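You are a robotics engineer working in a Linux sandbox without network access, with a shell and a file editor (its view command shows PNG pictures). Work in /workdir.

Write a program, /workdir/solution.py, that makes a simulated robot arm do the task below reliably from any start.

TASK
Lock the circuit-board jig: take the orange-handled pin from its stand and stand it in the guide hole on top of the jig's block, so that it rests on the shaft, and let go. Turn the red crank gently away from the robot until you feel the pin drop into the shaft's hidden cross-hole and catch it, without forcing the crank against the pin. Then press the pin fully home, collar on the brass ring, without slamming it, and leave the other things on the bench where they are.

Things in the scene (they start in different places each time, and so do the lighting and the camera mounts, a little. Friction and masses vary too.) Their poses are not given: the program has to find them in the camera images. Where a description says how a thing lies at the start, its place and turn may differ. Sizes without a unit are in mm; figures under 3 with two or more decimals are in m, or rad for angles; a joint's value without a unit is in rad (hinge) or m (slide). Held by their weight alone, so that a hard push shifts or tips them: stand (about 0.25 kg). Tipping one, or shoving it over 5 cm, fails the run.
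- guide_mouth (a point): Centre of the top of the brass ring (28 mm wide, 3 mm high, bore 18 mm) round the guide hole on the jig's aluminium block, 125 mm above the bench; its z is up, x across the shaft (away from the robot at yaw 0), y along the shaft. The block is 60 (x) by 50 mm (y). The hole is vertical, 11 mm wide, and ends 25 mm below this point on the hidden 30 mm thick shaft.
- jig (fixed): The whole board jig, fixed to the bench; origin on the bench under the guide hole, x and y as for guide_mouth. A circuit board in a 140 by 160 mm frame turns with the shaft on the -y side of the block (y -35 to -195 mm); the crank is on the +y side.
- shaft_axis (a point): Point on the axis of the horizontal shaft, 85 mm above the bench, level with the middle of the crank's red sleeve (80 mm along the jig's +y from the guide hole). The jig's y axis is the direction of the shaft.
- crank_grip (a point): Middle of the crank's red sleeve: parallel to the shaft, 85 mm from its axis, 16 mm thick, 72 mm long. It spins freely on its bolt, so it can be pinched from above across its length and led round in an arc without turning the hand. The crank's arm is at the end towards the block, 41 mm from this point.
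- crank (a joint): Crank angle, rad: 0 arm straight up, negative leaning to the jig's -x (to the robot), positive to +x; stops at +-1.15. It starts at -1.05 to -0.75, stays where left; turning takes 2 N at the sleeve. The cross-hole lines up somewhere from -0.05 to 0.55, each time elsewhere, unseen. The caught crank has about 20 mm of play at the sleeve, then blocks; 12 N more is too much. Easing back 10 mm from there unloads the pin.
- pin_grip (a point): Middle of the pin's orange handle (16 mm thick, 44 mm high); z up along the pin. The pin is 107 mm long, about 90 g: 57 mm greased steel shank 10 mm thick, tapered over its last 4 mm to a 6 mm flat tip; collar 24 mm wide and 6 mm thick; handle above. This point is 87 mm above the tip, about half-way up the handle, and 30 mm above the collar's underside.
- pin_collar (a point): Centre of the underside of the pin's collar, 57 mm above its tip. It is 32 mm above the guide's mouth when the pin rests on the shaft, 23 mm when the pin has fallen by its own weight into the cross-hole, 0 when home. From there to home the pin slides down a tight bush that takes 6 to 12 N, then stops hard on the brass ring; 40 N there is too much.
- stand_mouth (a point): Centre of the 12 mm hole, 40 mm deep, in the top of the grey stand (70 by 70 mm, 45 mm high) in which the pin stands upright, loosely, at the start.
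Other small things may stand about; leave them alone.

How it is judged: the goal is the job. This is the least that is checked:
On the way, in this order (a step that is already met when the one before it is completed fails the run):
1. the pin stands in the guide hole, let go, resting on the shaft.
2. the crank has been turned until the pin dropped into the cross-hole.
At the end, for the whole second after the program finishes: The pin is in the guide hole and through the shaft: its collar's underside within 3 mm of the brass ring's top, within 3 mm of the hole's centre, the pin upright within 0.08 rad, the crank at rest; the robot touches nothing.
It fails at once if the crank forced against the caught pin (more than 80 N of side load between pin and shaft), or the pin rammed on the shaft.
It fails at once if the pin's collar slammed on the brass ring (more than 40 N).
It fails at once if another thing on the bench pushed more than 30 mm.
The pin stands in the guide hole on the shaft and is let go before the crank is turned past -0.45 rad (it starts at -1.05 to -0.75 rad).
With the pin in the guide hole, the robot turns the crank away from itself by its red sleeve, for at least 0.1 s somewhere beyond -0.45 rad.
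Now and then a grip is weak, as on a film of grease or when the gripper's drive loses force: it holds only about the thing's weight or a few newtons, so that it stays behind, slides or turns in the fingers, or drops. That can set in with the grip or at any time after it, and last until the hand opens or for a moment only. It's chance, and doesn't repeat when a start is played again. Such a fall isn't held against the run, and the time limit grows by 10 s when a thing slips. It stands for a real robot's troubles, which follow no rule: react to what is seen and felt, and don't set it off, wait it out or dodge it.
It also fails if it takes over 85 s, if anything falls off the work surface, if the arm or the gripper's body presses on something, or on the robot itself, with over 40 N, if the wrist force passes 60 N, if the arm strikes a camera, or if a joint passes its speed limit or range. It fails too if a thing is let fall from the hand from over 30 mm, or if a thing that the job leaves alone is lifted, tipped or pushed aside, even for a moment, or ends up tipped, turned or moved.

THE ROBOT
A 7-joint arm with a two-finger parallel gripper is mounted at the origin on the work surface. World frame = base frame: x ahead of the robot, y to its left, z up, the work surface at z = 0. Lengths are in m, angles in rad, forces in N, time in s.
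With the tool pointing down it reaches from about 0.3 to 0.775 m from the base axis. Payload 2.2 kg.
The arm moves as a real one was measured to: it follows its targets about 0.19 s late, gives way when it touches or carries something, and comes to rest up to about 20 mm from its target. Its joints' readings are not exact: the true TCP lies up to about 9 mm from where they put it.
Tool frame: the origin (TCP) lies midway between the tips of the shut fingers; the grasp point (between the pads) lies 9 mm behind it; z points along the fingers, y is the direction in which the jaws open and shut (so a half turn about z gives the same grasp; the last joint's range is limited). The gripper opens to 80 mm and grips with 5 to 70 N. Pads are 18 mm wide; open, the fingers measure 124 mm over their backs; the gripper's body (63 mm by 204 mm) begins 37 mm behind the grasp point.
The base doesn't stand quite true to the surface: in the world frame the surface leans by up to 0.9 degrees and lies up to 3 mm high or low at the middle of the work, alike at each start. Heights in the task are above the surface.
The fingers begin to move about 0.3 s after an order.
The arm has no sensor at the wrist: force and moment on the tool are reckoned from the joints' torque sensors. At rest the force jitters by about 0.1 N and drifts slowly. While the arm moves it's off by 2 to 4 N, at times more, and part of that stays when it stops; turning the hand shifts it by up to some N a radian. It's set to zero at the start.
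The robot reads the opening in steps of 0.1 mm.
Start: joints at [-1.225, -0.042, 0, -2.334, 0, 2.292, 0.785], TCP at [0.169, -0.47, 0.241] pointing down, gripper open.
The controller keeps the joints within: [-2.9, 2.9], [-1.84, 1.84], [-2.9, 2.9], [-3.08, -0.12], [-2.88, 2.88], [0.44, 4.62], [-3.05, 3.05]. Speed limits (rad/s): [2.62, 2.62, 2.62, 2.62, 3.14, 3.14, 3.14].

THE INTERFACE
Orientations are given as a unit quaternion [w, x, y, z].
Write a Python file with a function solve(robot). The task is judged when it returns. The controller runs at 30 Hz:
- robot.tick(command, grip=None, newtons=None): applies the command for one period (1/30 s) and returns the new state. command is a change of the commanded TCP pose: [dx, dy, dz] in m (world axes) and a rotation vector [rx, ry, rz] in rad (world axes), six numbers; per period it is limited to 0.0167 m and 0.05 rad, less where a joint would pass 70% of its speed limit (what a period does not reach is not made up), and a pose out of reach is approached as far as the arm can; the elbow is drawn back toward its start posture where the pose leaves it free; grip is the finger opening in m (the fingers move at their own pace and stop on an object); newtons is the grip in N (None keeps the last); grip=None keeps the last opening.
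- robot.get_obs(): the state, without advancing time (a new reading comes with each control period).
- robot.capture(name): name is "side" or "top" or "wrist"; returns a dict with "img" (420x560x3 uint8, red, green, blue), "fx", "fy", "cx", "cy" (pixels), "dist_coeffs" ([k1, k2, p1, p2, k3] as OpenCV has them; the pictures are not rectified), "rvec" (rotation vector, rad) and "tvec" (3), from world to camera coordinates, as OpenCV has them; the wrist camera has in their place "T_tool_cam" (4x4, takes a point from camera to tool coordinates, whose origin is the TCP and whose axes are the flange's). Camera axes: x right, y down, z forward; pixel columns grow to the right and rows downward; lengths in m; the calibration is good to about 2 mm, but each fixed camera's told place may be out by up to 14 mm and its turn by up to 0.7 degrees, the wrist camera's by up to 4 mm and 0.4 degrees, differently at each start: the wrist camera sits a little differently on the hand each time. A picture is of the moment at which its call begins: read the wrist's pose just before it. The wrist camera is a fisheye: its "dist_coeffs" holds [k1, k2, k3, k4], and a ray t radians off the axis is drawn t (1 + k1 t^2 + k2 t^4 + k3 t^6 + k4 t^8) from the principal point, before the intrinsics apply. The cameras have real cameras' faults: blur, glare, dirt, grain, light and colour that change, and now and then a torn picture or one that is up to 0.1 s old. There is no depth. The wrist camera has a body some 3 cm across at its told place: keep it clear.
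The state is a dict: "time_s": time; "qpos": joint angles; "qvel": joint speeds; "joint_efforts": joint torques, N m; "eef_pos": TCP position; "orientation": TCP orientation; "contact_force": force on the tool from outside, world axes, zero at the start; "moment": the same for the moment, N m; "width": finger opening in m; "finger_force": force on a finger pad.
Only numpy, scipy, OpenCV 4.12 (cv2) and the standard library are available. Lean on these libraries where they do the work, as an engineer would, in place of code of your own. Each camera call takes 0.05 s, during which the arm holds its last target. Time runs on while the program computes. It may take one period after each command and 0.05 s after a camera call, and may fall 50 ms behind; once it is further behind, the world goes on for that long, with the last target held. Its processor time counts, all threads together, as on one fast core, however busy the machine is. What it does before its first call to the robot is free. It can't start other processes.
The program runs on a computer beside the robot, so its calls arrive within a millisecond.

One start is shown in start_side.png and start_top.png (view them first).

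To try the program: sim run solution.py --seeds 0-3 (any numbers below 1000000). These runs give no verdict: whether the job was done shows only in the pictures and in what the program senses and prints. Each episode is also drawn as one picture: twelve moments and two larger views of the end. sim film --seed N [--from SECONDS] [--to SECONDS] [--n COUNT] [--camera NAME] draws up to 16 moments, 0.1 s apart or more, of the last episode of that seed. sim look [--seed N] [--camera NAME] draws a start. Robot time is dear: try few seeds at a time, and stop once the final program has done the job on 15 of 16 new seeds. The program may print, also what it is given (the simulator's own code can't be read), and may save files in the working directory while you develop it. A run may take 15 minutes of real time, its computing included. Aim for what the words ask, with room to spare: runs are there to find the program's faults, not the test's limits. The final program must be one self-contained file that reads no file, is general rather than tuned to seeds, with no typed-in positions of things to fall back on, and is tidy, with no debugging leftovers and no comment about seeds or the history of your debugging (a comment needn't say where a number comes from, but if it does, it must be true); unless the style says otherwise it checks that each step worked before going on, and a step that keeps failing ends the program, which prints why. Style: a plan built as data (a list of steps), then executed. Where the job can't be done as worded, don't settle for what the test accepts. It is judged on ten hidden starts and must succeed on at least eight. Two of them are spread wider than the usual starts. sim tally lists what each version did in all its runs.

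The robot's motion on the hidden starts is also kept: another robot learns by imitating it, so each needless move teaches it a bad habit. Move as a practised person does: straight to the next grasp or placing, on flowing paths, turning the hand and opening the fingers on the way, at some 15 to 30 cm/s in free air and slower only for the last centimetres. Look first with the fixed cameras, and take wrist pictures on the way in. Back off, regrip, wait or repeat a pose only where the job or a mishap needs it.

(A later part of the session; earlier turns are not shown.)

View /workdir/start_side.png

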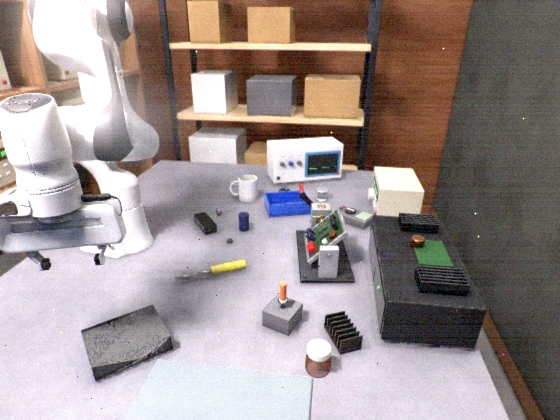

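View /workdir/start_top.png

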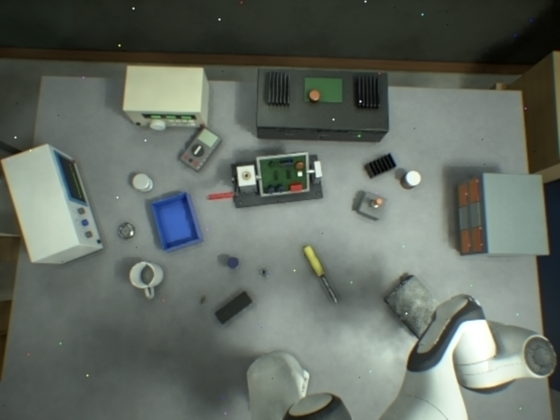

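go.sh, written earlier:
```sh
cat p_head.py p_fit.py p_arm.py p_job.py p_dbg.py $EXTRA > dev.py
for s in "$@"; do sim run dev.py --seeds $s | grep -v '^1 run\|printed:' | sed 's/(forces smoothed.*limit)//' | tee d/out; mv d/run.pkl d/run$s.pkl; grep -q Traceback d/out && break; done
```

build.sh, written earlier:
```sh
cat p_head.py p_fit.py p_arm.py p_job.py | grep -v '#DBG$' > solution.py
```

```bash
cd /workdir && sed "s#FEAT#1.5 * (img[..., 0] - img[..., 1]) / (img[..., 0] + 25)#" p_fit.tmpl > p_fit.py && cat go.sh build.sh && cat p_head.py p_fit.py
```

```bash
cd /workdir && cat p_arm.py
```

```bash
cd /workdir && cat p_job.py
```

```text
cat p_head.py p_fit.py p_arm.py p_job.py p_dbg.py $EXTRA > dev.py
for s in "$@"; do sim run dev.py --seeds $s | grep -v '^1 run\|printed:' | sed 's/(forces smoothed.*limit)//' | tee d/out; mv d/run.pkl d/run$s.pkl; grep -q Traceback d/out && break; done
cat p_head.py p_fit.py p_arm.py p_job.py | grep -v '#DBG$' > solution.py
from collections import Counter, namedtuple
from functools import partial

import cv2
import numpy as np
from scipy import ndimage
from scipy.interpolate import BSpline
from scipy.linalg import block_diag
from scipy.optimize import least_squares
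from scipy.spatial.transform import Rotation

cv2.setNumThreads(1)

# The jig and the pin, in metres.
MOUTH_Z, BLOCK_Z, AXIS_Z, SHAFT_DEPTH = 0.125, 0.122, 0.085, 0.025
BLOCK_HALF = (0.030, 0.025)
RING_R, BORE_R, HOLE_R = 0.014, 0.009, 0.0055
CRANK_R, SLEEVE_Y, SLEEVE_HALF, SLEEVE_R = 0.085, 0.080, 0.036, 0.008
HANDLE_R = 0.008
COLLAR_H, GRIP_H, PIN_H = 0.057, 0.087, 0.107      # above the pin's tip
# The pin's parts as they show in pictures: radius, and both ends measured from the grip point.
SHANK, COLLAR, HANDLE = (0.005, -0.083, -0.030), (0.012, -0.030, -0.024), (0.0077, -0.0235, 0.018)
BUSH_DEPTH = 0.023
STAND_Z, STAND_TIP_Z, LYING_Z = 0.045, 0.005, 0.012

# The hand.
PAD_BACK = 0.009                                   # from the TCP back to the grasp point
OPENING = 0.046
PIN_GRIP_N, CRANK_GRIP_N, FULL_GRIP_N = 45, 25, 70
TOUCH_N, CATCH_N, CRANK_LIMIT_N, BUMP_N, PRESS_N = 4.5, 3.5, 10, 11, 21

DT = 1 / 30
FIXED = 1e-4                                       # the spread of a pose coordinate that is known
SWELL_SD = 0.0003
UPRIGHT_SD = [0.01, 0.01, 0.006, FIXED, FIXED, 0.1]
LYING_SD = [0.003, 0.01, 0.01, 0.1, 0.02, FIXED]   # the spreads for a lying pin, whose x is up
UP = np.array([0.0, 0.0, 1.0])
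GIVE_UP = "give up"


class StepFailed(Exception):
    """A step did not work; `resume` names the step to go on from (default: the same one)."""

    def __init__(self, why, resume=None):
        super().__init__(why)
        self.resume = resume


def unit(v):
    return v / np.maximum(np.linalg.norm(v, axis=-1, keepdims=True), 1e-12)


def about_z(yaw):
    return Rotation.from_euler("z", yaw).as_matrix()


# ---------------------------------------------------------------- cameras

class View:
    """A picture and its camera model. Wrist pictures need the tool pose (R, p)."""

    def __init__(self, shot, tool=None, mount_error=0.0, speed=0.0):
        self.shot, self.img = shot, shot["img"].astype(np.float32)
        self.K = np.array([[shot["fx"], 0, shot["cx"]], [0, shot["fy"], shot["cy"]], [0, 0, 1.0]])
        self.dist = np.array(shot["dist_coeffs"], float)
        self.tool, self.speed = tool, speed
        if tool is None:
            self.R = Rotation.from_rotvec(np.ravel(shot["rvec"])).as_matrix().T
            self.eye = -self.R @ np.ravel(shot["tvec"])
        else:
            self.img = cv2.GaussianBlur(self.img, (0, 0), 0.7)
            mount = np.array(shot["T_tool_cam"])
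            self.R = tool[0] @ mount[:3, :3]
            self.eye = tool[0] @ (mount[:3, 3] + mount_error) + tool[1]

    def project(self, points):
        local = ((points - self.eye) @ self.R).reshape(-1, 1, 3)
        if self.tool is None:
            uv = cv2.projectPoints(local, np.zeros(3), np.zeros(3), self.K, self.dist)[0]
        else:
            flat = local[..., :2] / np.maximum(local[..., 2:], 1e-3)
            uv = cv2.fisheye.distortPoints(flat, self.K, self.dist)
        return uv.reshape(np.shape(points)[:-1] + (2,))

    def at_pixels(self, uv):
        return cv2.remap(self.img, uv.astype(np.float32), None, cv2.INTER_LINEAR,
                         borderMode=cv2.BORDER_REPLICATE)

    def at(self, grid):
        """The colours seen at a 2-d grid of world points."""
        return self.at_pixels(self.project(grid))


def level_grid(centre, half_x, half_y, step, yaw=0.0):
    """A horizontal grid of points round a centre; its rows run along x."""
    nx, ny = round(half_x / step), round(half_y / step)
    x, y = np.mgrid[-nx:nx + 1, -ny:ny + 1] * step
    return centre + np.dstack([x, y, 0 * x]) @ about_z(yaw).T


def balanced(img):
    """The picture with the grey bench made neutral."""
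    pixels = img[::2, ::2].reshape(-1, 3) + 2
    unclipped = pixels[pixels.max(1) < 250]
    pixels = unclipped if len(unclipped) > 0.3 * len(pixels) else pixels
    return img / np.median(pixels / pixels.mean(1, keepdims=True), axis=0).clip(0.8, 1.25)


def redness(img):
    r, g, b = np.moveaxis(img, -1, 0)
    return np.maximum(r - np.maximum(g, b), 0) / (r + 25)


def orangeness(img, overexposure=0):
    r, g, b = np.moveaxis(img, -1, 0)
    clipped = np.clip(3 * (r - 240), 0, overexposure)      # overexposed orange shows as yellow
    return np.maximum(np.minimum(r - b, 2 * (r + clipped - g)), 0) / (r + 25)


def match(image, template, floor):
    """Normalised correlation, same size as the image; contrast under `floor` scores low."""
    template = (template - template.mean()).astype(np.float32)
    size = template.shape[::-1]
    variance = cv2.blur(image * image, size) - cv2.blur(image, size) ** 2
    score = cv2.filter2D(image, -1, template / (template.std() * template.size))
    return score / np.sqrt(np.maximum(variance, 0) + floor ** 2)


def peak(score):
    return np.unravel_index(np.argmax(score), score.shape)


def block_template(step):
    x, y, _ = np.moveaxis(level_grid(0, 0.038, 0.032, step), -1, 0)
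    radius = np.hypot(x, y)
    top = (abs(x) < BLOCK_HALF[0]) & (abs(y) < BLOCK_HALF[1])
    return cv2.GaussianBlur(top - 0.3 * (radius < RING_R) - 0.6 * (radius < HOLE_R), (0, 0), 1.0)


def sleeve_template(step):
    x, y, _ = np.moveaxis(level_grid(0, 0.020, 0.048, step), -1, 0)
    return cv2.GaussianBlur(1.0 * (abs(x) < SLEEVE_R) * (abs(y) < SLEEVE_HALF), (0, 0), 1.0)


class Jig:
    """Where the jig is: the guide's mouth, the turn about z, and the crank's angle."""

    def __init__(self, mouth, yaw, crank):
        self.mouth, self.yaw, self.crank = mouth, yaw, crank

    def world(self, local):
        return self.mouth + np.asarray(local) @ about_z(self.yaw).T

    def local(self, world):
        return (world - self.mouth) @ about_z(self.yaw)

    def sleeve(self, angle, outward=0.0):
        spoke = np.stack([np.sin(angle), np.zeros_like(angle), np.cos(angle)], axis=-1)
        return self.world([0, SLEEVE_Y, AXIS_Z - MOUTH_Z] + (CRANK_R + outward) * spoke)

    def sleeve_line(self):
        half = SLEEVE_HALF * about_z(self.yaw)[:, 1]
        return self.sleeve(self.crank) + np.linspace(-half, half, 9)


REACH_CENTRE = np.array([0.54, 0.0, 0.0])      # middle of the band the arm can reach


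def find_jig(top):
    """Match the bright block and the red sleeve beside it in the top picture."""
    step = 0.003
    grid = level_grid(REACH_CENTRE + MOUTH_Z * UP, 0.3, 0.45, step)
    flat = balanced(top.at(grid))
    layers = np.dstack([flat.mean(2), redness(flat), grid[..., :2]]).astype(np.float32)
    size = layers.shape[1::-1]
    best, jig = 1.0, None
    for yaw in np.arange(-0.8, 0.81, 0.04):
        turn = cv2.getRotationMatrix2D((size[0] / 2, size[1] / 2), -np.degrees(yaw), 1)
        grey, red, x, y = cv2.split(cv2.warpAffine(layers, turn, size, borderMode=cv2.BORDER_REPLICATE))
        block = match(grey, block_template(step), 8)
        sleeve = match(red, sleeve_template(step), 0.03)
        for rows in range(17, 28):
            score = block + np.roll(sleeve, (rows, -round(SLEEVE_Y / step)), (0, 1))
            at = peak(score)
            if score[at] > best:
                best = score[at]
                jig = Jig(np.array([x[at], y[at], MOUTH_Z]), yaw, -np.arcsin(rows * step / CRANK_R))
    if jig is not None: jig.score = best  #DBG
    return jig


def find_pin(top, side, jig, tcp):
    """Places that may be the standing pin's grip point, likeliest first, each with its possible error."""
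    step = 0.003
    grid = level_grid(REACH_CENTRE + (STAND_TIP_Z + GRIP_H) * UP, 0.33, 0.66, step)
    x, y, _ = np.moveaxis(jig.local(grid), -1, 0)
    on_jig = (abs(x) < 0.085) & (y > -0.215) & (y < 0.045)
    possible = ~on_jig & (abs(np.hypot(grid[..., 0], grid[..., 1]) - REACH_CENTRE[0]) < 0.25)

    def spots(view, strength, floor):
        """Local peaks that are neither the sleeve nor the robot's own hand."""
        for i, j in np.argwhere((strength == ndimage.maximum_filter(strength, 13)) & (strength > floor) & possible):
            if (passes_by(view.eye, grid[i, j], jig.sleeve_line()) > 0.016
                    and passes_by(view.eye, grid[i, j], np.linspace(tcp, tcp + 0.3 * UP, 6)) > 0.11):
                yield i, j

    flat = cv2.GaussianBlur(balanced(top.at(grid)), (0, 0), 1.0)
    orange = orangeness(flat)
    radius = np.linalg.norm(level_grid(0, 0.036, 0.036, step), axis=2)
    ring = ((radius > 0.024) & (radius < 0.036)).astype(np.float32)
    colour = np.ptp(flat, axis=2) / (flat.max(2) + 25)
    lone = cv2.GaussianBlur(orange, (0, 0), 1.5) - cv2.filter2D(colour + 2 * orange, -1, ring / ring.sum())
    found = []
    for at in spots(top, lone, 0.03):
        confirmed = handle_match(side, grid[at])[0]
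        found.append((orange_hue(flat[at]) * min(lone[at] / 0.2, 1) * (1 + confirmed), grid[at], 0.036))
    # Glare can wash the handle out from above; then the side camera alone gives a rougher place.
    flat = cv2.GaussianBlur(balanced(side.at(grid)), (0, 0), 1.5)
    for at in spots(side, orangeness(flat, 45), 0.15):
        score, point = handle_match(side, grid[at])
        ray = point - side.eye
        found.append((0.7 * score * orange_hue(flat[at]), point + ray * (grid[at][2] - point[2]) / ray[2], 0.07))
    found.sort(key=lambda item: -item[0])
    print("cands", [(round(float(s), 2), p[:2].round(3).tolist(), "ts"[d > .05]) for s, p, d in found[:1] + [f for f in found if f[2] > .05][:1] + [f for f in found if np.linalg.norm(f[1] - found[0][1]) > .06][:1]])  #DBG
    return [(place, error) for score, place, error in found if score > 0.15]


def passes_by(eye, target, points):
    """How close the sight line to the target comes to any of the points."""
    return np.linalg.norm(np.cross(points - eye, unit(target - eye)), axis=1).min()


def orange_hue(colour):
    """1 for orange, less for red."""
    r, g, b = colour
    return np.clip((g - b) / (abs(r - b) + 1) / 0.15, 0.3, 1)


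def handle_match(view, grip, reach=0.03, step=0.002):
    """Best match (score from 0 to 1, point) for an upright orange handle within `reach` of a point."""
    across = unit(np.cross(UP, grip - view.eye))
    v, u, _ = np.moveaxis(level_grid(0, reach + 0.032, reach + 0.02, step), -1, 0)
    grid = grip + u[..., None] * across + v[..., None] * UP
    tv, tu, _ = np.moveaxis(level_grid(0, 0.032, 0.02, step), -1, 0)
    bar = 1.0 * (abs(tu) < HANDLE_R) * (abs(tv) < 0.024)
    score = match(orangeness(balanced(view.at(grid)), 45), bar, 0.04)
    score[(abs(u) > reach) | (abs(v) > reach)] = 0
    return np.clip((score.max() - 0.55) / 0.25, 0, 1), grid[peak(score)]


# ---------------------------------------------------------------- outlines in wrist pictures
# An outline is (points, normals): points on an object's edge, and for each the outward
# direction square to both the edge and the line of sight.

def outline(eye, points, tangents, outward):
    normals = unit(np.cross(tangents, points - eye))
    return points, normals * np.sign(np.sum(normals * outward, axis=1, keepdims=True))


def joined(parts):
    return tuple(np.concatenate(column) for column in zip(*parts))


def radials(R, count):
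    angles = np.linspace(0, 2 * np.pi, count, endpoint=False)
    return np.outer(np.cos(angles), R[:, 0]) + np.outer(np.sin(angles), R[:, 1])


def cylinder_outline(eye, centre, R, radius, low, high):
    """Silhouette of a cylinder along R's z axis, from `low` to `high` past the centre."""
    axis, parts = R[:, 2], []
    for height, cap in ((low, -axis), (high, axis)):
        out = radials(R, 28)
        rim = centre + height * axis + radius * out
        on_edge = ((eye - rim) @ cap > 0) != (np.sum((eye - rim) * out, axis=1) > 0)
        out = out[on_edge]
        parts.append(outline(eye, rim[on_edge], np.cross(axis, out), out + cap))
    to_eye = eye - centre - axis * ((eye - centre) @ axis)
    cos = min(radius / np.linalg.norm(to_eye), 1)
    for side in (-1, 1):
        out = cos * unit(to_eye) + side * np.sqrt(1 - cos ** 2) * np.cross(axis, unit(to_eye))
        line = centre + np.outer(np.linspace(low, high, 14)[1:-1], axis) + radius * out
        parts.append(outline(eye, line, axis, out))
    return joined(parts)


def brightness(img):
    return img.mean(-1) / (np.percentile(img, 90) + 10)


def darkness(img):
    return -0.6 * np.log(img.mean(-1) + 6)


def warmth(img):
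    return (img[..., 0] - 0.3 * img[..., 1] - 0.7 * img[..., 2]) / (np.percentile(img[..., 0], 75) + 10)


def ruddiness(img):
    return 1.5 * (img[..., 0] - img[..., 1]) / (img[..., 0] + 25)


def sameness(profiles):
    """For steel, which may be lighter or darker than what is behind it."""
    inside = profiles[:, :3].mean(1, keepdims=True)
    smooth = ndimage.gaussian_filter1d(profiles, 1.5, axis=1)
    return -np.linalg.norm(smooth - inside, axis=2) / (np.percentile(profiles, 90) + 10)


def in_line_with(eye, points, centre, R, radius, low, high):
    """Which lines of sight to the points pass through a cylinder along R's z axis."""
    origin, rays = (eye - centre) @ R, (points - eye) @ R
    ends = np.sort((np.array([[low], [high]]) - origin[2]) / (rays[:, 2] + 1e-12), axis=0)
    nearest = np.clip(-(rays[:, :2] @ origin[:2]) / np.sum(rays[:, :2] ** 2, axis=1), *ends)
    return np.linalg.norm(origin[:2] + nearest[:, None] * rays[:, :2], axis=1) < radius


# A model gives, for an eye and a pose, its outlines, each with the feature that falls off across it.

def handle_edges(eye, grip, R):
    return [(ruddiness, *cylinder_outline(eye, grip, R, *HANDLE))]


def pin_edges(eye, grip, R):
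    steel = []
    for part, other in ((COLLAR, SHANK), (SHANK, COLLAR)):
        points, normals = cylinder_outline(eye, grip, R, *part)
        free = ~(in_line_with(eye, points, grip, R, *other) | in_line_with(eye, points, grip, R, *HANDLE))
        steel.append((points[free], normals[free]))
    return handle_edges(eye, grip, R) + [(sameness, *joined(steel))]


def sleeve_edges(eye, middle, R):
    return [(ruddiness, *cylinder_outline(eye, middle, R[:, [2, 0, 1]], SLEEVE_R, -SLEEVE_HALF, SLEEVE_HALF))]


def block_edges(eye, mouth, R):
    top, sides = mouth + (BLOCK_Z - MOUTH_Z) * R[:, 2], []
    for a, b in ((0, 1), (1, 0)):
        along = np.outer(np.linspace(-0.85, 0.85, 12) * BLOCK_HALF[b], R[:, b])
        for out in (R[:, a], -R[:, a]):
            sides.append(outline(eye, top + BLOCK_HALF[a] * out + along, R[:, b], out))
    ring = cylinder_outline(eye, mouth, R, RING_R, BLOCK_Z - MOUTH_Z, 0)
    return [(brightness, *joined(sides)), (warmth, ring[0][:28], ring[1][:28])]


def finger_edges(eye, tcp, R, width):
    """The dark fingertips: two edges of each block, and the far rim of its round pad."""
    parts = []
    for side in (-1, 1):
        y = side * (width / 2 + np.linspace(0.002, 0.008, 8))
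        for sign in (-1, 1):
            corner = sign * np.array([0.0083, 0, 0.0080])
            points = corner - PAD_BACK * UP + np.outer(y, [0, 1, 0])
            parts.append(outline(eye, tcp + points @ R.T, R[:, 1], R @ corner))
        angles = np.linspace(0.25, 1.15, 12)
        out = np.column_stack([-np.cos(angles), 0 * angles, np.sin(angles)])
        points = [0, side * (width / 2 - 0.0003), -PAD_BACK] + 0.0085 * out
        parts.append(outline(eye, tcp + points @ R.T, np.cross(out, [0, 1, 0]) @ R.T, -side * R[:, 1]))
    return [(darkness, *joined(parts))]


def find_edges(view, feature, points, normals, reach):
    """How far along each normal the feature falls off most steeply, and by how much."""
    step = 0.4 * np.linalg.norm(points.mean(0) - view.eye) / view.K[0, 0]
    count = int(reach / step) + 6
    offsets = np.arange(-count, count + 1) * step
    uv, ahead = view.project(np.stack([points, points + step * normals]))
    profile = feature(view.at_pixels(uv[:, None] + (ahead - uv)[:, None] * (offsets / step)[:, None]))
    fall = np.maximum(-ndimage.gaussian_filter1d(profile, 2.0, order=1, mode="nearest"), 0)
    at = 5 + np.argmax((fall * (1 - 0.5 * (offsets / offsets[-1]) ** 2))[:, 5:-5], axis=1)
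    window = at[:, None] + np.arange(-5, 6)
    near = np.take_along_axis(fall, window, 1)
    weights = np.maximum(near - 0.5 * near.max(1, keepdims=True), 1e-9)
    return np.average(offsets[window], axis=1, weights=weights), near.sum(1)


def fit_pose(view, model, centre, R, sd, hidden, reaches=(0.004, 0.002, 0.0012)):
    """Move a model onto the picture's edges. Returns its pose and the share of edges found.

    `sd` says how far it may be expected to shift along and turn about each of its own axes.
    Blur and glare make outlines swell or shrink, so each has its swelling fitted too.
    """
    count = len(model(view.eye, centre, R))
    prior = np.diag(0.001 / np.r_[sd, [SWELL_SD] * count]) @ block_diag(R.T, R.T, np.eye(count))
    moved, share = np.zeros(6 + count), 0.0
    for reach in reaches:
        rows = []
        for which, (feature, points, normals) in zip(np.eye(count), model(view.eye, centre, R)):
            gap, contrast = find_edges(view, feature, points + (moved[6:] @ which) * normals, normals, reach)
            trust = np.clip(contrast / (np.percentile(contrast, 70) + 1e-6), 0, 1) * (contrast > 0.04)
            slopes = np.c_[normals, np.cross(points - centre, normals), np.tile(which, (len(gap), 1))]
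            seen = ~hidden(view, points)
            rows.append((slopes[seen], gap[seen], trust[seen]))
        A, gap, trust = joined(rows)
        if len(gap) < 15:
            return centre, R, 0.0
        step = np.zeros_like(moved)
        for scale in np.geomspace(reach, 0.0006, 5):
            w = trust / np.hypot(1, (gap - A @ step) / scale)
            step = np.linalg.lstsq(np.r_[A * w[:, None], prior], np.r_[gap * w, -prior @ moved], rcond=None)[0]
        centre, R = centre + step[:3], Rotation.from_rotvec(step[3:6]).as_matrix() @ R
        moved += step
        pixel = np.linalg.norm(centre - view.eye) / view.K[0, 0]
        share = np.mean((abs(gap - A @ step) < 1.3 * pixel) & (trust > 0.2))
    return centre, R, share


def coarse_match(view, model, centre, R, shifts, hidden):
    """Slide a model's edges over the picture; returns the one of `shifts` that matches best."""
    score = np.zeros(len(shifts))
    for feature, points, normals in model(view.eye, centre, R):
        seen = ~hidden(view, points)
        if feature is not sameness and seen.sum() > 10:
            points, beside = points[seen][::2], 0.011 * np.linalg.norm(centre - view.eye) * normals[seen][::2]
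            uv = view.project(np.r_[points - beside, points + beside] + 0.001 * np.eye(4, 3)[:, None])
            uv = uv[3] + np.tensordot(shifts / 0.001, uv[:3] - uv[3], 1)
            inside, outside = np.hsplit(feature(view.at_pixels(uv)), 2)
            score += np.tanh(2.5 * (inside - outside)).mean(1)
    return shifts[np.argmax(score)]


def level_shifts(reach, step=0.002):
    return level_grid(0, reach, reach, step).reshape(-1, 3)


def nothing_hidden(_, points):
    return np.zeros(len(points), bool)


def find_mount_error(shots, width):
    """How far the wrist camera sits from its told place, judged by where it sees the fingertips."""
    view = View(dict(shots[0], img=np.mean([shot["img"] for shot in shots], axis=0)), (np.eye(3), np.zeros(3)))
    model = partial(finger_edges, width=width)
    shifts = np.mgrid[-6:7, -5:6, -6:7:2].reshape(3, -1).T * 0.001
    start = coarse_match(view, model, np.zeros(3), np.eye(3), shifts, nothing_hidden)
    seen, _, share = fit_pose(view, model, start, np.eye(3), [0.004] * 3 + [0.003] * 3, nothing_hidden,
                              (0.0015, 0.001))
    print("mount", (-seen * 1e3).round(1), round(share, 2))  #DBG
    return -seen if share > 0.5 else np.zeros(3)


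def find_lying_pin(view, centre, hidden):
    """Pose (grip point, R) of the pin lying on the bench near a point, or None."""
    step = 0.002
    grid = level_grid(np.r_[centre[:2], LYING_Z], 0.28, 0.28, step)
    flat = balanced(view.at(grid))
    r, g, b = np.moveaxis(flat, -1, 0)
    labels, count = ndimage.label(ndimage.binary_opening(orangeness(flat) > 0.22, iterations=2))
    best, pose = 0.0, None
    for label in range(1, count + 1):
        blob = labels == label
        spreads, axes = np.linalg.eigh(np.cov(grid[blob].T))
        width, length = np.sqrt(12 * spreads[1:])
        hue = np.sum((g - b)[blob]) / np.sum((r - b)[blob])
        if not (0.010 < width < 0.026 and 0.030 < length < 0.062 and 0.12 < hue < 0.6):
            continue
        middle = grid[blob].mean(0)
        axis = max((axes[:, 2], -axes[:, 2]), key=lambda a: shank_contrast(view, middle, a))
        R = np.column_stack([UP, np.cross(axis, UP), axis])
        grip, R, share = fit_pose(view, pin_edges, middle + 0.003 * axis, R, LYING_SD, hidden)
        SHOTS[-1][-1].append(("pin_edges", grip, R, share))  #DBG
        print("lying", grip.round(3), R[:, 2].round(2), round(share, 2), round(hue, 2), [round(float(shank_contrast(view, middle, a)), 1) for a in (axis, -axis)])  #DBG
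        score = share * shank_contrast(view, middle, axis) / (shank_contrast(view, middle, -axis) + 1)
        if share > 0.5 and score > best and abs(np.hypot(*grip[:2]) - REACH_CENTRE[0]) < 0.2:
            best, pose = score, (grip, R)
    return pose


def shank_contrast(view, grip, axis):
    """How much a strip stands out from both its sides where a lying pin's shank would be."""
    strip = view.at(level_grid(grip - 0.057 * axis, 0.020, 0.011, 0.001, np.arctan2(axis[1], axis[0])))
    sides = [np.linalg.norm(strip[:, 7:16] - strip[:, [edge]], axis=2).mean(1) for edge in (0, -1)]
    return np.median(np.minimum(*sides))
```

```text

class Track:
    """A still point, triangulated from wrist sightings; near, recent, unblurred ones count most."""

    def __init__(self, guess, error=0.036):
        self.point, self.height, self.error = guess, guess[2], error
        self.sightings = []

    def doubt(self):
        """How far from the present estimate to search."""
        return self.error if len(self.sightings) < 3 else 0.016

    def add(self, view, point):
        self.sightings = self.sightings[-19:] + [(view.eye, point, view.speed)]
        eyes, points, speeds = map(np.array, zip(*self.sightings))
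        rays, ranges = unit(points - eyes), np.linalg.norm(points - eyes, axis=1)
        across_sd = 0.002 * ranges + 0.01 * speeds + 0.005 * np.linalg.norm(eyes - view.eye, axis=1)
        along_sd = 0.025 * ranges * np.sqrt(len(rays)) + across_sd

        def misses(p):
            along = np.sum((p - points) * rays, axis=1)
            across = (p - points - along[:, None] * rays) / across_sd[:, None]
            return np.r_[across.ravel(), along / along_sd, (p[2] - self.height) / 0.004]

        self.point = least_squares(misses, np.median(points[-5:], axis=0), loss="cauchy",
                                   f_scale=1.5, x_scale=0.001, max_nfev=8).x


# ---------------------------------------------------------------- the arm

def hand_pose(yaw, lean=0.0):
    """Tool orientation: the camera's side faces `yaw`, and the fingers lean that way from straight down."""
    return Rotation.from_euler("ZXY", [yaw, np.pi, lean]).as_matrix()


def turn_between(R_from, R_to):
    return Rotation.from_matrix(R_to @ R_from.T).as_rotvec()


def limited(v, size):
    return v * min(1, size / max(np.linalg.norm(v), 1e-12))


class Arm:
    """Leads the TCP, trimming out what friction and load keep it from its aim."""

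    LAG, INERTIA = 0.20, 0.018        # the response asked of the arm: INERTIA x'' + LAG x' + x = aim
    KP, KI, KD = 0.7, 4.5, 0.10       # gains on how far it is from that response
    FREE, LEVEL, HELD = np.eye(3), np.diag([1.0, 1.0, 0.0]), np.zeros((3, 3))

    def __init__(self, robot):
        self.robot = robot
        self.past = []
        self.read(robot.get_obs())
        self.aim, self.yaw = self.pos, np.arctan2(self.R[1, 0], self.R[0, 0])
        self.lean = 0.0
        self.sent, self.sent_R, self.sent_time = self.pos, self.R, self.time
        self.due, self.due_rate = np.r_[self.aim, self.yaw, self.lean], np.zeros(5)
        self.trim, self.miss = np.zeros(6), np.zeros(6)
        self.opening, self.newtons = None, None
        self.mount_error = np.zeros(3)

    def read(self, state):
        self.time, self.pos = state["time_s"], np.array(state["eef_pos"])
        self.R = Rotation.from_quat(state["orientation"], scalar_first=True).as_matrix()
        self.width, self.squeeze = state["width"], state["finger_force"]
        self.past = self.past[-11:] + [(self.time, self.pos, np.array(state["contact_force"]))]

    def force(self, periods=3):
        return np.mean([force for _, _, force in self.past[-periods:]], axis=0)

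    def velocity(self):
        time, pos, _ = self.past[-4:][0]
        return (self.pos - pos) / max(self.time - time, DT)

    def elapsed(self):
        return np.clip(self.time - self.sent_time, DT, 3 * DT)

    def fingers(self, opening, newtons=None):
        self.opening, self.newtons = opening, newtons

    def step(self, aim=None, trimmed=FREE):
        """One period. The position is trimmed only in the directions `trimmed` projects onto."""
        dt = self.elapsed()
        self.aim = self.aim if aim is None else aim
        miss = np.r_[limited(self.due[:3] - self.pos, 0.012),
                     limited(turn_between(self.R, hand_pose(*self.due[3:])), 0.03)]
        active = block_diag(trimmed, np.eye(3) * trimmed.max())
        self.trim += self.KI * dt * active @ miss
        self.trim = np.r_[limited(self.trim[:3], 0.035), limited(self.trim[3:], 0.3)]
        extra = self.trim + active @ (self.KP * miss + self.KD * (miss - self.miss) / dt)
        self.miss = miss
        shift = limited(self.aim + extra[:3] - self.sent, 0.016)
        want_R = Rotation.from_rotvec(extra[3:]).as_matrix() @ hand_pose(self.yaw, self.lean)
        turn = limited(turn_between(self.sent_R, want_R), 0.049)
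        self.sent, self.sent_R = self.sent + shift, Rotation.from_rotvec(turn).as_matrix() @ self.sent_R
        self.sent_time = self.time
        self.follow(self.robot.tick(np.r_[shift, turn], self.opening, self.newtons))
        LOG.append((STEP[0], self.aim.copy(), self.sent.copy(), dict(self.robot.get_obs(), due=self.due.copy())))  #DBG

    def follow(self, state):
        """Take in a reading, and advance the pose that the arm should have by now."""
        span = min(state["time_s"] - self.time, 0.6)
        for _ in range(8):
            pull = np.r_[self.aim, self.yaw, self.lean] - self.due - self.LAG * self.due_rate
            self.due_rate += pull / self.INERTIA * span / 8
            self.due += self.due_rate * span / 8
        self.read(state)

    def relax(self, directions=FREE):
        """Stop pushing: aim at where the TCP is, in the given directions."""
        self.aim = self.aim + directions @ (self.pos - self.aim)
        self.due[:3], self.due_rate[:3] = self.aim, 0
        self.miss[:3] = self.aim - self.pos

    def wait(self, seconds, until=lambda: False, trimmed=HELD):
        end = self.time + seconds
        while self.time < end and not until():
            self.step(trimmed=trimmed)
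        return until()

    def look(self):
        self.follow(self.robot.get_obs())
        state = self.robot.get_obs()  #DBG
        shot = self.robot.capture("wrist")
        speed = np.linalg.norm(self.velocity()) + 0.07 * abs(self.due_rate[3])
        view = View(shot, (self.R, self.pos), self.mount_error, speed)
        state["mount"] = self.mount_error  #DBG
        SHOTS.append((STEP[0], state, shot, view.speed, []))  #DBG
        self.follow(self.robot.get_obs())
        return view

    def move_to(self, goal, rest=None):
        self.glide(lambda: [goal], end_speed=0.04, rest=rest)

    def glide(self, way, yaw=None, lean=None, start_speed=0.2, end_speed=0.03, watch=None,
              turn_span=(0, 0.8), rest=None):
        """Follow a smooth curve guided by the points `way()`, which may shift as `watch` sees more.

        `watch` is called a few times a second. The hand turns over the share `turn_span` of the way.
        A move that starts in contact needs `rest`, the force reading in free air, to tell a bump from it.
        """
        first = np.array([self.yaw, self.lean])
        turn = np.array([self.yaw if yaw is None else yaw, self.lean if lean is None else lean]) - first
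        guides = np.array([self.aim, *way()])
        degree = min(2, len(guides) - 1)
        knots = np.r_[[0] * degree, np.linspace(0, 1, len(guides) - degree + 1), [1] * degree]
        blend = BSpline(knots, np.eye(len(guides)), degree)
        u = np.linspace(0, 1, 200) ** 1.5
        chords = np.diff(blend(u) @ guides, axis=0)
        ds = np.linalg.norm(chords, axis=1) + 1e-7
        s = np.r_[0, np.cumsum(ds)]
        done = s[1:] - ds / 2
        ramp = np.interp(done / s[-1], np.interp([0, 0.2, 0.8, 1], [0, 1], turn_span), [0, 1, 1, 0])
        turned = np.r_[0, np.cumsum(ramp * ds)] / np.sum(ramp * ds)
        bend = np.linalg.norm(np.gradient(unit(chords), axis=0), axis=1) / ds
        pace = np.minimum(np.sqrt(0.8 / (bend + 1e-6)), 1.3 * ds / (np.linalg.norm(turn) * np.diff(turned) + 1e-9))
        pace = np.min([ndimage.uniform_filter1d(pace.clip(max=0.28), 13), np.sqrt(1.8 * done),
                       start_speed + 1.8 * done, end_speed + 2.5 * (s[-1] - done)], axis=0)
        times = np.r_[0, np.cumsum(ds / pace)]
        rest = self.force(12) if rest is None else rest
        clock, next_look = 0.0, self.time + 0.1
        while clock < times[-1]:
            clock += min(self.elapsed(), 2 * DT)
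            guides[1:] += 0.2 * (np.array(way()) - guides[1:])
            self.yaw, self.lean = first + np.interp(clock, times, turned) * turn
            self.step(blend(np.interp(clock, times, u)) @ guides)
            rest = rest + 0.05 * (self.force() - rest)       # the reading drifts as the arm moves
            heading = unit(self.aim - self.pos)
            if (rest - self.force()) @ heading > BUMP_N:
                self.relax()
                self.trim[:3] = 0
                self.aim = self.pos - 0.012 * heading
                self.wait(0.4)
                raise StepFailed("the hand met something on its way")
            if watch and self.time >= next_look:
                watch()
                next_look = self.time + 0.19
```

```text

# ---------------------------------------------------------------- the job

def hand_clearance(jig, grasp, R):
    """Least distance from the open hand and its camera to the jig's outer parts."""
    out = np.array([np.sin(jig.crank), 0, np.cos(jig.crank)])
    edge = 0.07 * np.array([out[2], 0, -out[0]])
    shaft, y = (AXIS_Z - MOUTH_Z) * UP, np.array([0, 1.0, 0])
    bars = [(shaft + CRANK_R * out + 0.035 * y, shaft + CRANK_R * out + 0.120 * y),
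            (shaft + edge - 0.035 * y, shaft + edge - 0.195 * y),
            (shaft + edge - 0.195 * y, shaft - edge - 0.195 * y),
            (shaft - edge - 0.035 * y, shaft - edge - 0.195 * y),
            (shaft + 0.05 * y, shaft - 0.22 * y),
            ([-0.03, 0.02, -0.01], [0.03, 0.02, -0.01])]
    points = (jig.world(np.concatenate([np.linspace(a, b, 12) for a, b in bars])) - grasp) @ R
    boxes = [([0, 0, -0.087], [0.032, 0.102, 0.050]),                    # body
             ([0, 0, -0.014], [0.011, OPENING / 2 + 0.022, 0.023]),      # fingers
             ([0.067, 0.013, -0.082], [0.016, 0.016, 0.016])]            # camera
    return min(np.linalg.norm(np.maximum(abs(points - centre) - half, 0), axis=1).min()
               for centre, half in boxes) - SLEEVE_R


def pin_in_world(grip, axis, R, p):
    """The pose of a pin given in the frame of a tool at (R, p)."""
    across = unit(np.cross([0, 1, 0], axis))
    return p + R @ grip, R @ np.column_stack([across, np.cross(axis, across), axis])


def behind_pin(eye, points, grip, R):
    return np.any([in_line_with(eye, points, grip, R, radius + 0.002, low - 0.004, high)
                   for radius, low, high in (SHANK, COLLAR, HANDLE)], axis=0)


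class Job:
    """What is known of the scene, and the steps that the plan is made of."""

    def __init__(self, robot):
        self.robot, self.arm = robot, Arm(robot)
        self.jig = self.mouth = self.pin = None
        self.other_places = []                     # where else the fixed cameras saw something like the pin
        self.finger_shots, self.yaws, self.sleeves = [], [], []
        self.holds = []                            # recent (grip point, pin axis) in the tool frame
        self.first_hold = self.last_held_at = None
        self.fallen = None                         # pose of the pin, if it has fallen on the bench
        self.nudges = [0.0, 0.0025, -0.0025, 0.0]  # offsets along the camera's line of sight, one per try
        self.drag = []                             # recent forces that turning the crank took
        self.crank_aim = self.give = 0.0
        self.free_force = np.zeros(3)              # the force reading just before the last grasp
        self.pin_top = None                        # height at which the dropped pin was first touched

    # ---- seeing

    def behind_hand(self, view, points):
        R, p = view.tool
        eye, local = (view.eye - p) @ R, (points - p) @ R
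        rays = (local - eye) / np.maximum(local[:, 2:] - eye[2], 1e-3)
        hidden = eye[0] + rays[:, 0] * (-0.046 - eye[2]) < 0.0185          # the body's lower edge
        for z in (-0.017, -0.009, -0.001):
            x, y, _ = (eye + rays * (z - eye[2])).T
            from_pad = abs(y) - self.arm.width / 2
            hidden |= (local[:, 2] > z) & (abs(x) < 0.0105) & (from_pad > 0.0005) & (from_pad < 0.025)
        return hidden

    def behind_hand_or_pin(self, view, points):
        hidden = self.behind_hand(view, points)
        if self.holds:
            hidden |= behind_pin(view.eye, points, *pin_in_world(*self.hold(), *view.tool))
        return hidden

    def sight(self, view, model, guess, R, reach, sd=UPRIGHT_SD):
        """The pose of a thing near a guess, or None if the picture does not show it well."""
        if unit(guess - view.eye) @ view.R[:, 2] < 0.65 or np.linalg.norm(guess - view.eye) > 0.36:
            return None
        if np.mean([self.behind_hand(view, part[1]).mean() for part in model(view.eye, guess, R)]) > 0.3:
            return None
        start = guess + coarse_match(view, model, guess, R, level_shifts(reach), self.behind_hand_or_pin)
        if np.linalg.norm(start - guess) > 0.015:
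            start = start + coarse_match(view, model, start, R, level_shifts(0.02), self.behind_hand_or_pin)
        point, R, share = fit_pose(view, model, start, R, sd, self.behind_hand_or_pin)
        SHOTS[-1][-1].append((model.__name__, point, R, share))  #DBG
        return (point, R) if share > 0.55 and abs(point[2] - guess[2]) < 0.02 else None

    def sight_fingers(self):
        """Gather pictures of the wide open fingers against changing ground, then narrow them."""
        self.finger_shots.append(self.arm.look().shot)
        if len(self.finger_shots) == 4:
            self.arm.mount_error = find_mount_error(self.finger_shots, self.arm.width)
            self.arm.fingers(OPENING)

    def sight_pin(self, view):
        seen = self.sight(view, handle_edges, self.pin.point, np.eye(3), self.pin.doubt())
        if seen:
            self.pin.add(view, seen[0])

    def sight_block(self, view):
        jig = self.jig
        seen = self.sight(view, block_edges, jig.mouth, about_z(jig.yaw), self.mouth.doubt())
        if seen:
            self.mouth.add(view, seen[0])
            self.yaws.append(np.arctan2(seen[1][1, 0], seen[1][0, 0]))
            jig.mouth, jig.yaw = self.mouth.point, np.median(self.yaws[-12:])

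    def sight_sleeve(self, view):
        """Put the sleeve where its arc best meets the sight lines; those from straight above count most."""
        jig = self.jig
        seen = self.yaws and self.sight(view, sleeve_edges, jig.sleeve(jig.crank), about_z(jig.yaw), 0.02)
        if not seen:
            return
        self.sleeves = self.sleeves[-9:] + [(view.eye, seen[0], view.speed)]
        arc = np.arange(-1.06, 1.1, 0.004)
        cost = np.zeros_like(arc)
        for eye, point, speed in self.sleeves:
            ray, miss = unit(point - eye), jig.sleeve(arc) - point
            across = unit(np.cross(ray, about_z(jig.yaw)[:, 1]))
            cost += np.log1p((miss @ across / (0.001 + 0.015 * speed)) ** 2 + (miss @ ray / 0.015) ** 2)
        jig.crank = arc[np.argmin(cost)]

    def hold(self):
        """The held pin's grip point and axis in the tool frame."""
        grip, axis = np.median(self.holds[-9:], axis=0)
        return grip, unit(axis)

    def tip(self, R, p):
        grip, axis = self.hold()
        return p + R @ (grip - GRIP_H * axis)

    def upright_lean(self):
        """The hand's lean that makes the held pin upright."""
        axis = self.hold()[1]
        return np.arctan2(axis[0], -axis[2])

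    def sight_held(self, view, sunk_below=0.0):
        """Follow the pin in the fingers; returns how far it has slid out since it was gripped."""
        if self.arm.width < 0.010:
            raise StepFailed("the pin slipped out of the fingers", "find the pin again")

        def hidden(view, points):
            return self.behind_hand(view, points) | (points[:, 2] < sunk_below + 0.004)

        R, p = view.tool
        self.last_held_at = p
        grip, pin_R = pin_in_world(self.first_hold, self.hold()[1], R, p)
        slides = np.outer(np.arange(-0.028, 0.018, 0.001), pin_R[:, 2])
        start = grip + coarse_match(view, handle_edges, grip, pin_R, slides, hidden)
        point, pin_R, share = fit_pose(view, pin_edges, start, pin_R, [0.0003, 0.001, 0.005, 0.005, 0.02, FIXED],
                                       hidden, (0.003, 0.002, 0.0012))
        SHOTS[-1][-1].append(("pin_edges", point, pin_R, share))  #DBG
        if share > 0.45:
            self.holds.append(((point - p) @ R, pin_R[:, 2] @ R))
            jumps = [np.linalg.norm(seen - self.hold()[0]) + 0.03 * np.linalg.norm(axis - self.hold()[1])
                     for seen, axis in self.holds[-2:]]
            if min(jumps) > 0.0025 or (jumps[-1] > 0.005 and share > 0.6):
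                self.holds = self.holds[-1:]
        grip, axis = self.hold()
        return (self.first_hold - grip) @ axis

    def collar_gap(self):
        """Height of the collar above the ring (NaN if unseen), from the handle's parallax against the block."""
        jig, gaps = self.jig, []
        home = jig.mouth + (GRIP_H - COLLAR_H) * UP

        def hidden(view, points):
            return self.behind_hand(view, points) | behind_pin(view.eye, points, home, np.eye(3))

        for _ in range(3):
            self.arm.wait(0.06, trimmed=Arm.FREE)
            view = self.arm.look()
            seen = self.sight(view, handle_edges, home, np.eye(3), 0.014)
            mouth, _, share = fit_pose(view, block_edges, jig.mouth, about_z(jig.yaw),
                                       [0.005, 0.005, FIXED, FIXED, FIXED, 0.02], hidden)
            if seen and share > 0.5:
                ray = seen[0] - view.eye
                gaps.append((view.eye - home)[2] + ray[2] * ((mouth - view.eye)[:2] @ ray[:2]) / (ray[:2] @ ray[:2]))
        return np.median(gaps) if gaps else np.nan

    # ---- the fingers

    def grasp(self, newtons):
        """Close on a 16 mm handle; says whether it is held firmly."""
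        arm = self.arm
        arm.fingers(0.0, newtons)
        arm.wait(1.5, lambda: arm.width < 0.021, arm.FREE)
        self.free_force = arm.force(8)
        firm = arm.wait(0.6, lambda: arm.squeeze > 0.6 * newtons)
        return firm and 0.012 < arm.width < 0.019

    def grasp_pin(self, grip, axis):
        arm = self.arm
        if not self.grasp(PIN_GRIP_N):
            self.let_go()
            raise StepFailed("the grip on the pin is not firm")
        self.first_hold, self.last_held_at = (grip - arm.pos) @ arm.R * [1, 0, 1], arm.pos
        axis = unit(axis @ arm.R * [1, 0, 1])
        self.holds = [(self.first_hold, axis)]
        self.sight_held(arm.look(), -1.0 if self.fallen else STAND_Z)
        self.first_hold = self.holds[-1][0] * [1, 0, 1]
        self.holds = [(self.first_hold, axis)] * 2

    def let_go(self):
        arm = self.arm
        arm.fingers(OPENING)
        self.holds = []
        if not arm.wait(2.0, lambda: arm.width > 0.026 and arm.squeeze < 1):
            raise StepFailed("the fingers did not open")

    # ---- the crank

    def crank_in_hand(self):
        """The crank's angle, from where the fingers are; they push it with the near pad."""
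        arm = self.arm
        x = self.jig.local(arm.pos - PAD_BACK * arm.R[:, 2])[0] - max(arm.width / 2 - SLEEVE_R, 0)
        return np.arcsin(np.clip(x / CRANK_R, -0.95, 0.95))

    def lead_crank(self, distance):
        """One period along the sleeve's arc, giving way a little to force along the crank's arm."""
        arm, jig = self.arm, self.jig
        before = jig.sleeve(self.crank_aim, self.give)
        pull = (arm.force() - self.free_force) @ unit(jig.sleeve(jig.crank, 0.01) - jig.sleeve(jig.crank))
        self.give += 0.2 * (np.clip(0.0012 * pull, -0.005, 0.005) - self.give)
        self.crank_aim += distance / CRANK_R
        arm.step(arm.aim + jig.sleeve(self.crank_aim, self.give) - before, arm.HELD)
        jig.crank = self.crank_in_hand()

    def turn_until_blocked(self, way, end):
        """Turn away from the robot (way 1) or back (-1); says whether the crank blocked before `end`."""
        arm, jig = self.arm, self.jig
        began, speed = jig.crank, 0.0
        while way * (end - jig.crank) > 0:
            speed += 0.2 * (np.interp(self.crank_aim, [-0.35, -0.05], [0.07 if way > 0 else 0.028, 0.028]) - speed)
            self.lead_crank(way * speed * DT)
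            if not 0.012 < arm.width < 0.022:
                arm.relax()
                self.let_go()
                raise StepFailed("the sleeve slipped in the fingers", "take the crank")
            ahead = way * unit(jig.sleeve(jig.crank + 0.01) - jig.sleeve(jig.crank))
            push = -arm.force() @ ahead
            if abs(jig.crank - began) > 0.1:
                self.drag = self.drag[-45:] + [push]
            rise = push - np.median(self.drag[:-10]) if len(self.drag) > 20 and jig.crank > -0.25 else 0.0
            slowed = arm.velocity() @ ahead < 0.8 * speed
            if (rise > (CATCH_N if slowed else CATCH_N + 2.5) or push + self.free_force @ ahead > CRANK_LIMIT_N
                    or abs(self.crank_aim - jig.crank) > 0.45):
                print("caught", round(jig.crank, 3), "rise", round(rise, 1), "push", round(push + self.free_force @ ahead, 1), slowed)  #DBG
                return True
        return False

    # ---- the steps

    def survey(self):
        shots = [self.robot.capture("top") for _ in range(3)]
        top = View(dict(shots[0], img=np.median([shot["img"] for shot in shots], axis=0)))
        side = View(self.robot.capture("side"))
        self.jig = find_jig(top)
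        if self.jig is None:
            raise StepFailed("the top camera does not show the jig")
        places = find_pin(top, side, self.jig, self.arm.pos)
        if not places:
            raise StepFailed("the fixed cameras do not show the pin")
        self.mouth, self.pin, self.other_places = Track(self.jig.mouth), Track(*places[0]), places[1:]

    def take_pin(self):
        arm, jig, start = self.arm, self.jig, self.arm.aim
        square = jig.yaw + np.pi / 2               # the hand's turn for all the work at the jig
        yaw = max(square + np.arange(-16, 11) * 0.1, key=lambda turn: min(
            hand_clearance(jig, self.pin.point, hand_pose(turn)), 0.022) - 0.005 * abs(turn - square))
        over_it = np.linalg.norm((start - self.pin.point)[:2]) < 0.012

        def way():
            goal = self.pin.point - PAD_BACK * UP
            return [goal] if over_it else [goal + 0.17 * UP, goal + 0.06 * UP, goal]

        def watch():
            if len(self.finger_shots) < 4:
                self.sight_fingers()
            elif np.linalg.norm(arm.pos - self.pin.point) < 0.25:
                self.sight_pin(arm.look())
            if not self.pin.sightings and np.linalg.norm(arm.aim - self.pin.point) < 0.09:
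                self.pin = Track(*self.other_places.pop(0)) if self.other_places else self.pin
                arm.move_to(np.r_[arm.aim[:2], start[2]])
                raise StepFailed("the wrist camera does not show the pin where it was expected")

        arm.glide(way, None if over_it else yaw, 0.0, end_speed=0.02, watch=watch)
        self.grasp_pin(self.pin.point, UP)

    def carry_pin(self):
        arm, jig, start = self.arm, self.jig, self.arm.aim
        yaw, lean = jig.yaw + np.pi / 2, self.upright_lean()
        lay_at = (arm.pos + arm.R @ self.hold()[0])[2]

        def way():
            goal = jig.mouth + 0.014 * UP - self.tip(hand_pose(yaw, lean), 0)
            high = goal[2] + 0.05
            return [np.r_[start[:2], min(start[2] + 0.10, high - 0.01)], np.r_[start[:2], high],
                    np.r_[goal[:2], high], goal + 0.012 * UP, goal]

        def watch():
            view = arm.look()
            slid = self.sight_held(view, -1.0 if self.fallen else STAND_Z)
            if slid > 0.005 or arm.squeeze < 0.3 * PIN_GRIP_N:
                print("weak", round(arm.time, 1), round(slid * 1e3, 1), round(arm.squeeze, 1))  #DBG
                raised = pin_in_world(*self.hold(), *view.tool)[0][2] - lay_at
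                if raised < 0.02 and lay_at < MOUTH_Z:
                    arm.move_to(np.r_[start[:2], view.tool[1][2] - raised])
                    self.let_go()
                    raise StepFailed("the grip weakened as the pin was lifted", "find the pin again")
                arm.fingers(0.0, FULL_GRIP_N)
            self.sight_block(view)
            self.sight_sleeve(view)

        arm.glide(way, yaw, lean, start_speed=0.04, watch=watch, turn_span=(0.3, 0.85))

    def stand_pin(self):
        arm, jig = self.arm, self.jig
        nudge = about_z(arm.yaw)[:, 0] * (self.nudges.pop(0) if self.nudges else 0.0)
        rest, speed, slides = arm.force(12), 0.03, [-1.0]
        next_look, deadline = arm.time + 0.1, arm.time + 6
        while arm.time < deadline and slides[-1] > max(slides) - 0.005:
            off = self.tip(arm.R, arm.pos) - jig.mouth - nudge
            if off[2] > 0.004:
                rest = arm.force(12)
                askew = self.upright_lean() - arm.lean
                arm.lean += np.clip(askew - np.clip(askew, -0.03, 0.03), -0.015, 0.015)
            at_mouth = jig.mouth + nudge - self.tip(hand_pose(arm.yaw, arm.lean), 0)
            aimed_depth = at_mouth[2] - arm.aim[2]
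            limit = TOUCH_N if off[2] < 0.007 - SHAFT_DEPTH else TOUCH_N + 2
            if arm.force(2)[2] - rest[2] > limit or aimed_depth > SHAFT_DEPTH + 0.014:
                break
            if off[2] > -0.006:
                lined_up = len(self.mouth.sightings) > 1 and np.linalg.norm(off[:2]) < 0.0018
                speed += 0.4 * ((0.035 if lined_up or off[2] < 0 or aimed_depth < -0.005 else 0.0) - speed)
                shift = limited(arm.LEVEL @ (at_mouth - arm.aim), 0.001)
                arm.step(arm.aim + shift - speed * arm.elapsed() * UP, arm.FREE if off[2] > 0.002 else arm.LEVEL)
                entry = off if off[2] > -0.004 else entry  #DBG
            else:
                speed = 0.035 if aimed_depth < SHAFT_DEPTH - 0.005 else 0.022
                arm.step(arm.aim - speed * arm.elapsed() * UP, arm.HELD)
            if arm.time >= next_look:
                view = arm.look()
                slides.append(self.sight_held(view, jig.mouth[2]))
                if off[2] > 0:
                    self.sight_block(view)
                next_look = arm.time + 0.19
        arm.relax(arm.FREE - arm.LEVEL)
        arm.step(trimmed=arm.HELD)
        self.sight_held(arm.look(), jig.mouth[2])
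        depth = jig.mouth[2] - self.tip(arm.R, arm.pos)[2]
        print("entry", (locals().get("entry", UP) * 1e3).round(1), "depth", round(depth * 1e3, 1), "off", (off * 1e3).round(1), (arm.force() - rest).round(1), "hold", (self.hold()[0] * 1e3).round(1), self.hold()[1].round(3))  #DBG
        if depth < SHAFT_DEPTH - 0.008:
            arm.move_to(arm.aim + (depth + 0.011) * UP, rest)
            raise StepFailed("the pin did not go down the guide hole")
        jig.mouth = jig.mouth + np.clip(SHAFT_DEPTH - depth, -0.003, 0.005) * UP
        self.let_go()

    def take_crank(self):
        arm, jig, start = self.arm, self.jig, self.arm.aim
        beside_pin = jig.local(start)[1] < 0.05

        def way():
            goal = jig.sleeve(jig.crank) - PAD_BACK * UP
            high = max(start[2], goal[2] + 0.045)
            out = [np.r_[jig.world([0, 0.05, 0])[:2], high], np.r_[goal[:2], high], goal + 0.02 * UP]
            return out + [goal] if beside_pin else [goal]

        arm.fingers(OPENING)
        arm.glide(way, jig.yaw + np.pi / 2, 0.0, end_speed=0.02, watch=lambda: self.sight_sleeve(arm.look()))
        self.sleeves = []
        if not self.grasp(CRANK_GRIP_N):
            self.let_go()
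            arm.move_to(arm.aim + 0.04 * UP)
            raise StepFailed("the grip on the crank's sleeve is not firm")
        print("crank", round(jig.crank, 3), round(self.crank_in_hand(), 3), (arm.force() - self.free_force).round(1))  #DBG

    def turn_crank(self):
        arm, jig = self.arm, self.jig
        self.crank_aim = jig.crank = self.crank_in_hand()
        self.give = 0.0
        for way, end in ((1, 0.92), (-1, -0.3), (1, 0.92)):
            if self.turn_until_blocked(way, end):
                break
            self.drag = []
        else:
            self.let_go()
            raise StepFailed("the pin never caught the crank", GIVE_UP)
        blocked = jig.crank
        self.lead_crank((blocked - self.crank_aim) * CRANK_R)
        for _ in range(20):                        # the arm runs on, so this makes about 10 mm
            if way * (blocked - jig.crank) * CRANK_R < 0.004:
                self.lead_crank(-way * 0.0015)
        self.let_go()
        print("eased", round((blocked - self.crank_in_hand()) * 85 - (arm.width * 500 - 8) / np.cos(blocked), 1))  #DBG
        jig.crank = blocked - way * 0.010 / CRANK_R
        if way > 0 and blocked < -0.1:
            raise StepFailed(f"the crank is blocked too early, at {blocked:.2f} rad", "take the crank")

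    def press_pin(self):
        arm, jig = self.arm, self.jig
        home = jig.mouth + (PIN_H - COLLAR_H) * UP
        above = home + (BUSH_DEPTH + 0.017) * UP
        if np.linalg.norm((arm.pos - above)[:2]) > 0.02:
            arm.relax()
            start = arm.aim

            def shut_when_clear():
                if arm.pos[2] > start[2] + 0.004:
                    arm.fingers(0.0, CRANK_GRIP_N)

            arm.glide(lambda: [np.r_[start[:2], above[2] + 0.012], above + 0.016 * UP, above], watch=shut_when_clear)
        arm.fingers(0.0, CRANK_GRIP_N)
        if not arm.wait(1.5, lambda: arm.width < 0.004, arm.FREE):
            raise StepFailed("the fingers did not shut")
        rest, trim, push, sliding = arm.force(12), arm.trim.copy(), 0.0, 0.0
        limit = PRESS_N
        while push < limit and arm.aim[2] > home[2] - 0.05 and arm.pos[2] > home[2] - 0.008:
            clear = push < 3 and arm.pos[2] > home[2] + BUSH_DEPTH + 0.006
            if clear:
                rest, trim = arm.force(12), arm.trim.copy()
            elif self.pin_top is None:
                self.pin_top = arm.pos[2] if push > 2.5 and arm.velocity()[2] > -0.015 else None
            elif arm.pos[2] > home[2] + BUSH_DEPTH + 0.007:
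                limit = 8                          # this high, the pin is still resting on the shaft
            elif self.pin_top - arm.pos[2] < BUSH_DEPTH - 0.002:
                sliding, limit = max(sliding, push), PRESS_N
            elif sliding:
                limit = min(PRESS_N, sliding + 6)
            speed = 0.035 if arm.pos[2] > home[2] + 0.011 else 0.022
            arm.step(arm.aim - speed * DT * UP, arm.FREE if clear else 0.4 * arm.LEVEL)
            push = arm.force(2)[2] - rest[2]
        stop = arm.pos[2]
        arm.trim = trim
        arm.relax(arm.FREE - arm.LEVEL)
        arm.move_to(above + 0.015 * UP, rest)
        travel = 0.0 if self.pin_top is None else self.pin_top - stop
        gap = self.collar_gap()
        print("travel", round(travel * 1e3, 1), "stop", round((stop - home[2]) * 1e3, 1), "gap", round(gap * 1e3, 1), "sliding", round(sliding, 1))  #DBG
        if stop > home[2] + BUSH_DEPTH - 0.006:
            self.pin_top = None
            raise StepFailed("the pin does not go down into the cross-hole", "take the crank")
        felt_home = travel > BUSH_DEPTH - 0.002 and push >= limit
        if gap > 0.008 or not (felt_home or gap < 0.002):
            raise StepFailed("the pin stopped short of the brass ring")

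    # ---- after a slip

    def find_pin_again(self):
        """Look where the pin went; returns the step to go on from."""
        arm, jig = self.arm, self.jig
        self.let_go()
        in_guide = jig.mouth + (GRIP_H - SHAFT_DEPTH) * UP
        for _ in range(2):
            view = arm.look()
            if self.sight(view, handle_edges, self.pin.point, np.eye(3), 0.008):
                return "take the pin"
            if self.sight(view, handle_edges, in_guide, np.eye(3), 0.008):
                return "take the crank"
        for aside in ([0, -0.04], [0.10, -0.12], [-0.10, -0.12]):
            way = [np.r_[arm.aim[:2], max(arm.aim[2], 0.21)], np.r_[self.last_held_at[:2] + aside, 0.21]]
            arm.glide(way.copy, lean=0.0, end_speed=0.08)
            self.fallen = None
            for turn in range(16):
                arm.wait(0.3, trimmed=arm.FREE)
                before, self.fallen = self.fallen, find_lying_pin(arm.look(), self.last_held_at, self.behind_hand)
                if before and self.fallen and np.linalg.norm(before[0] - self.fallen[0]) < 0.002:
                    return "pick up the fallen pin"
                if turn > 1 and not (before or self.fallen):
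                    break
        raise StepFailed("the fallen pin is not to be seen lying still on the bench", GIVE_UP)

    def pick_up_fallen_pin(self):
        """Take the lying pin with the fingers leaning towards its tip, so that the hand can stand it up."""
        arm, start = self.arm, self.arm.aim
        grip, R = self.fallen
        track = Track(grip)
        easiest = np.arctan2(grip[1], grip[0]) + np.pi / 4         # the last joint's mid range
        yaw = easiest + (np.arctan2(-R[1, 2], -R[0, 2]) - easiest + np.pi) % (2 * np.pi) - np.pi
        lean = max((0.6, 0.5, 0.4), key=lambda angle: min(hand_clearance(self.jig, grip, hand_pose(yaw, angle)), 0.02))
        if hand_clearance(self.jig, grip, hand_pose(yaw, lean)) < 0.003:
            raise StepFailed("the fallen pin lies too close to the jig to be picked up", GIVE_UP)

        def way():
            goal = track.point + 0.003 * UP + PAD_BACK * hand_pose(yaw, lean)[:, 2]
            return [np.r_[goal[:2], max(start[2], goal[2] + 0.06)], goal]

        def watch():
            view = arm.look()
            seen = self.sight(view, pin_edges, track.point, R, 0.02, LYING_SD)
            if seen:
                track.add(view, seen[0])
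            if len(track.sightings) < 2 and arm.aim[2] < 0.09:
                raise StepFailed("the fallen pin is not where it seemed to be", "find the pin again")

        arm.glide(way, yaw, lean, end_speed=0.02, watch=watch, turn_span=(0, 0.5))
        self.grasp_pin(track.point, R[:, 2])


# ---------------------------------------------------------------- the plan

Step = namedtuple("Step", "name run tries")

PLAN = [
    Step("survey the bench", Job.survey, 3),
    Step("take the pin", Job.take_pin, 4),
    Step("carry the pin", Job.carry_pin, 4),
    Step("stand the pin in the guide", Job.stand_pin, 4),
    Step("take the crank", Job.take_crank, 4),
    Step("turn the crank until it is caught", Job.turn_crank, 4),
    Step("press the pin home", Job.press_pin, 3),
]
AFTER_A_SLIP = [
    Step("find the pin again", Job.find_pin_again, 2),
    Step("pick up the fallen pin", Job.pick_up_fallen_pin, 2),
    *PLAN[2:],
]


def steps_from(name):
    for plan in (PLAN, AFTER_A_SLIP):
        names = [step.name for step in plan]
        if name in names:
            return plan[names.index(name):]
    raise KeyError(name)


def solve(robot):
    job, todo, failures = Job(robot), list(PLAN), Counter()
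    JOB.append(job)  #DBG
    while todo:
        step = todo.pop(0)
        STEP[0] = step.name  #DBG
        try:
            resume = step.run(job)
        except StepFailed as failure:
            print(f"{job.arm.time:.1f} s, {step.name}: {failure}")
            failures[step.name] += 1
            if failure.resume == GIVE_UP or failures[step.name] >= step.tries:
                print(f"Giving up, because {failure}.")
                return
            resume = failure.resume or step.name
        if resume:
            todo = steps_from(resume)
    print(f"The jig is locked after {job.arm.time:.1f} s.")
```

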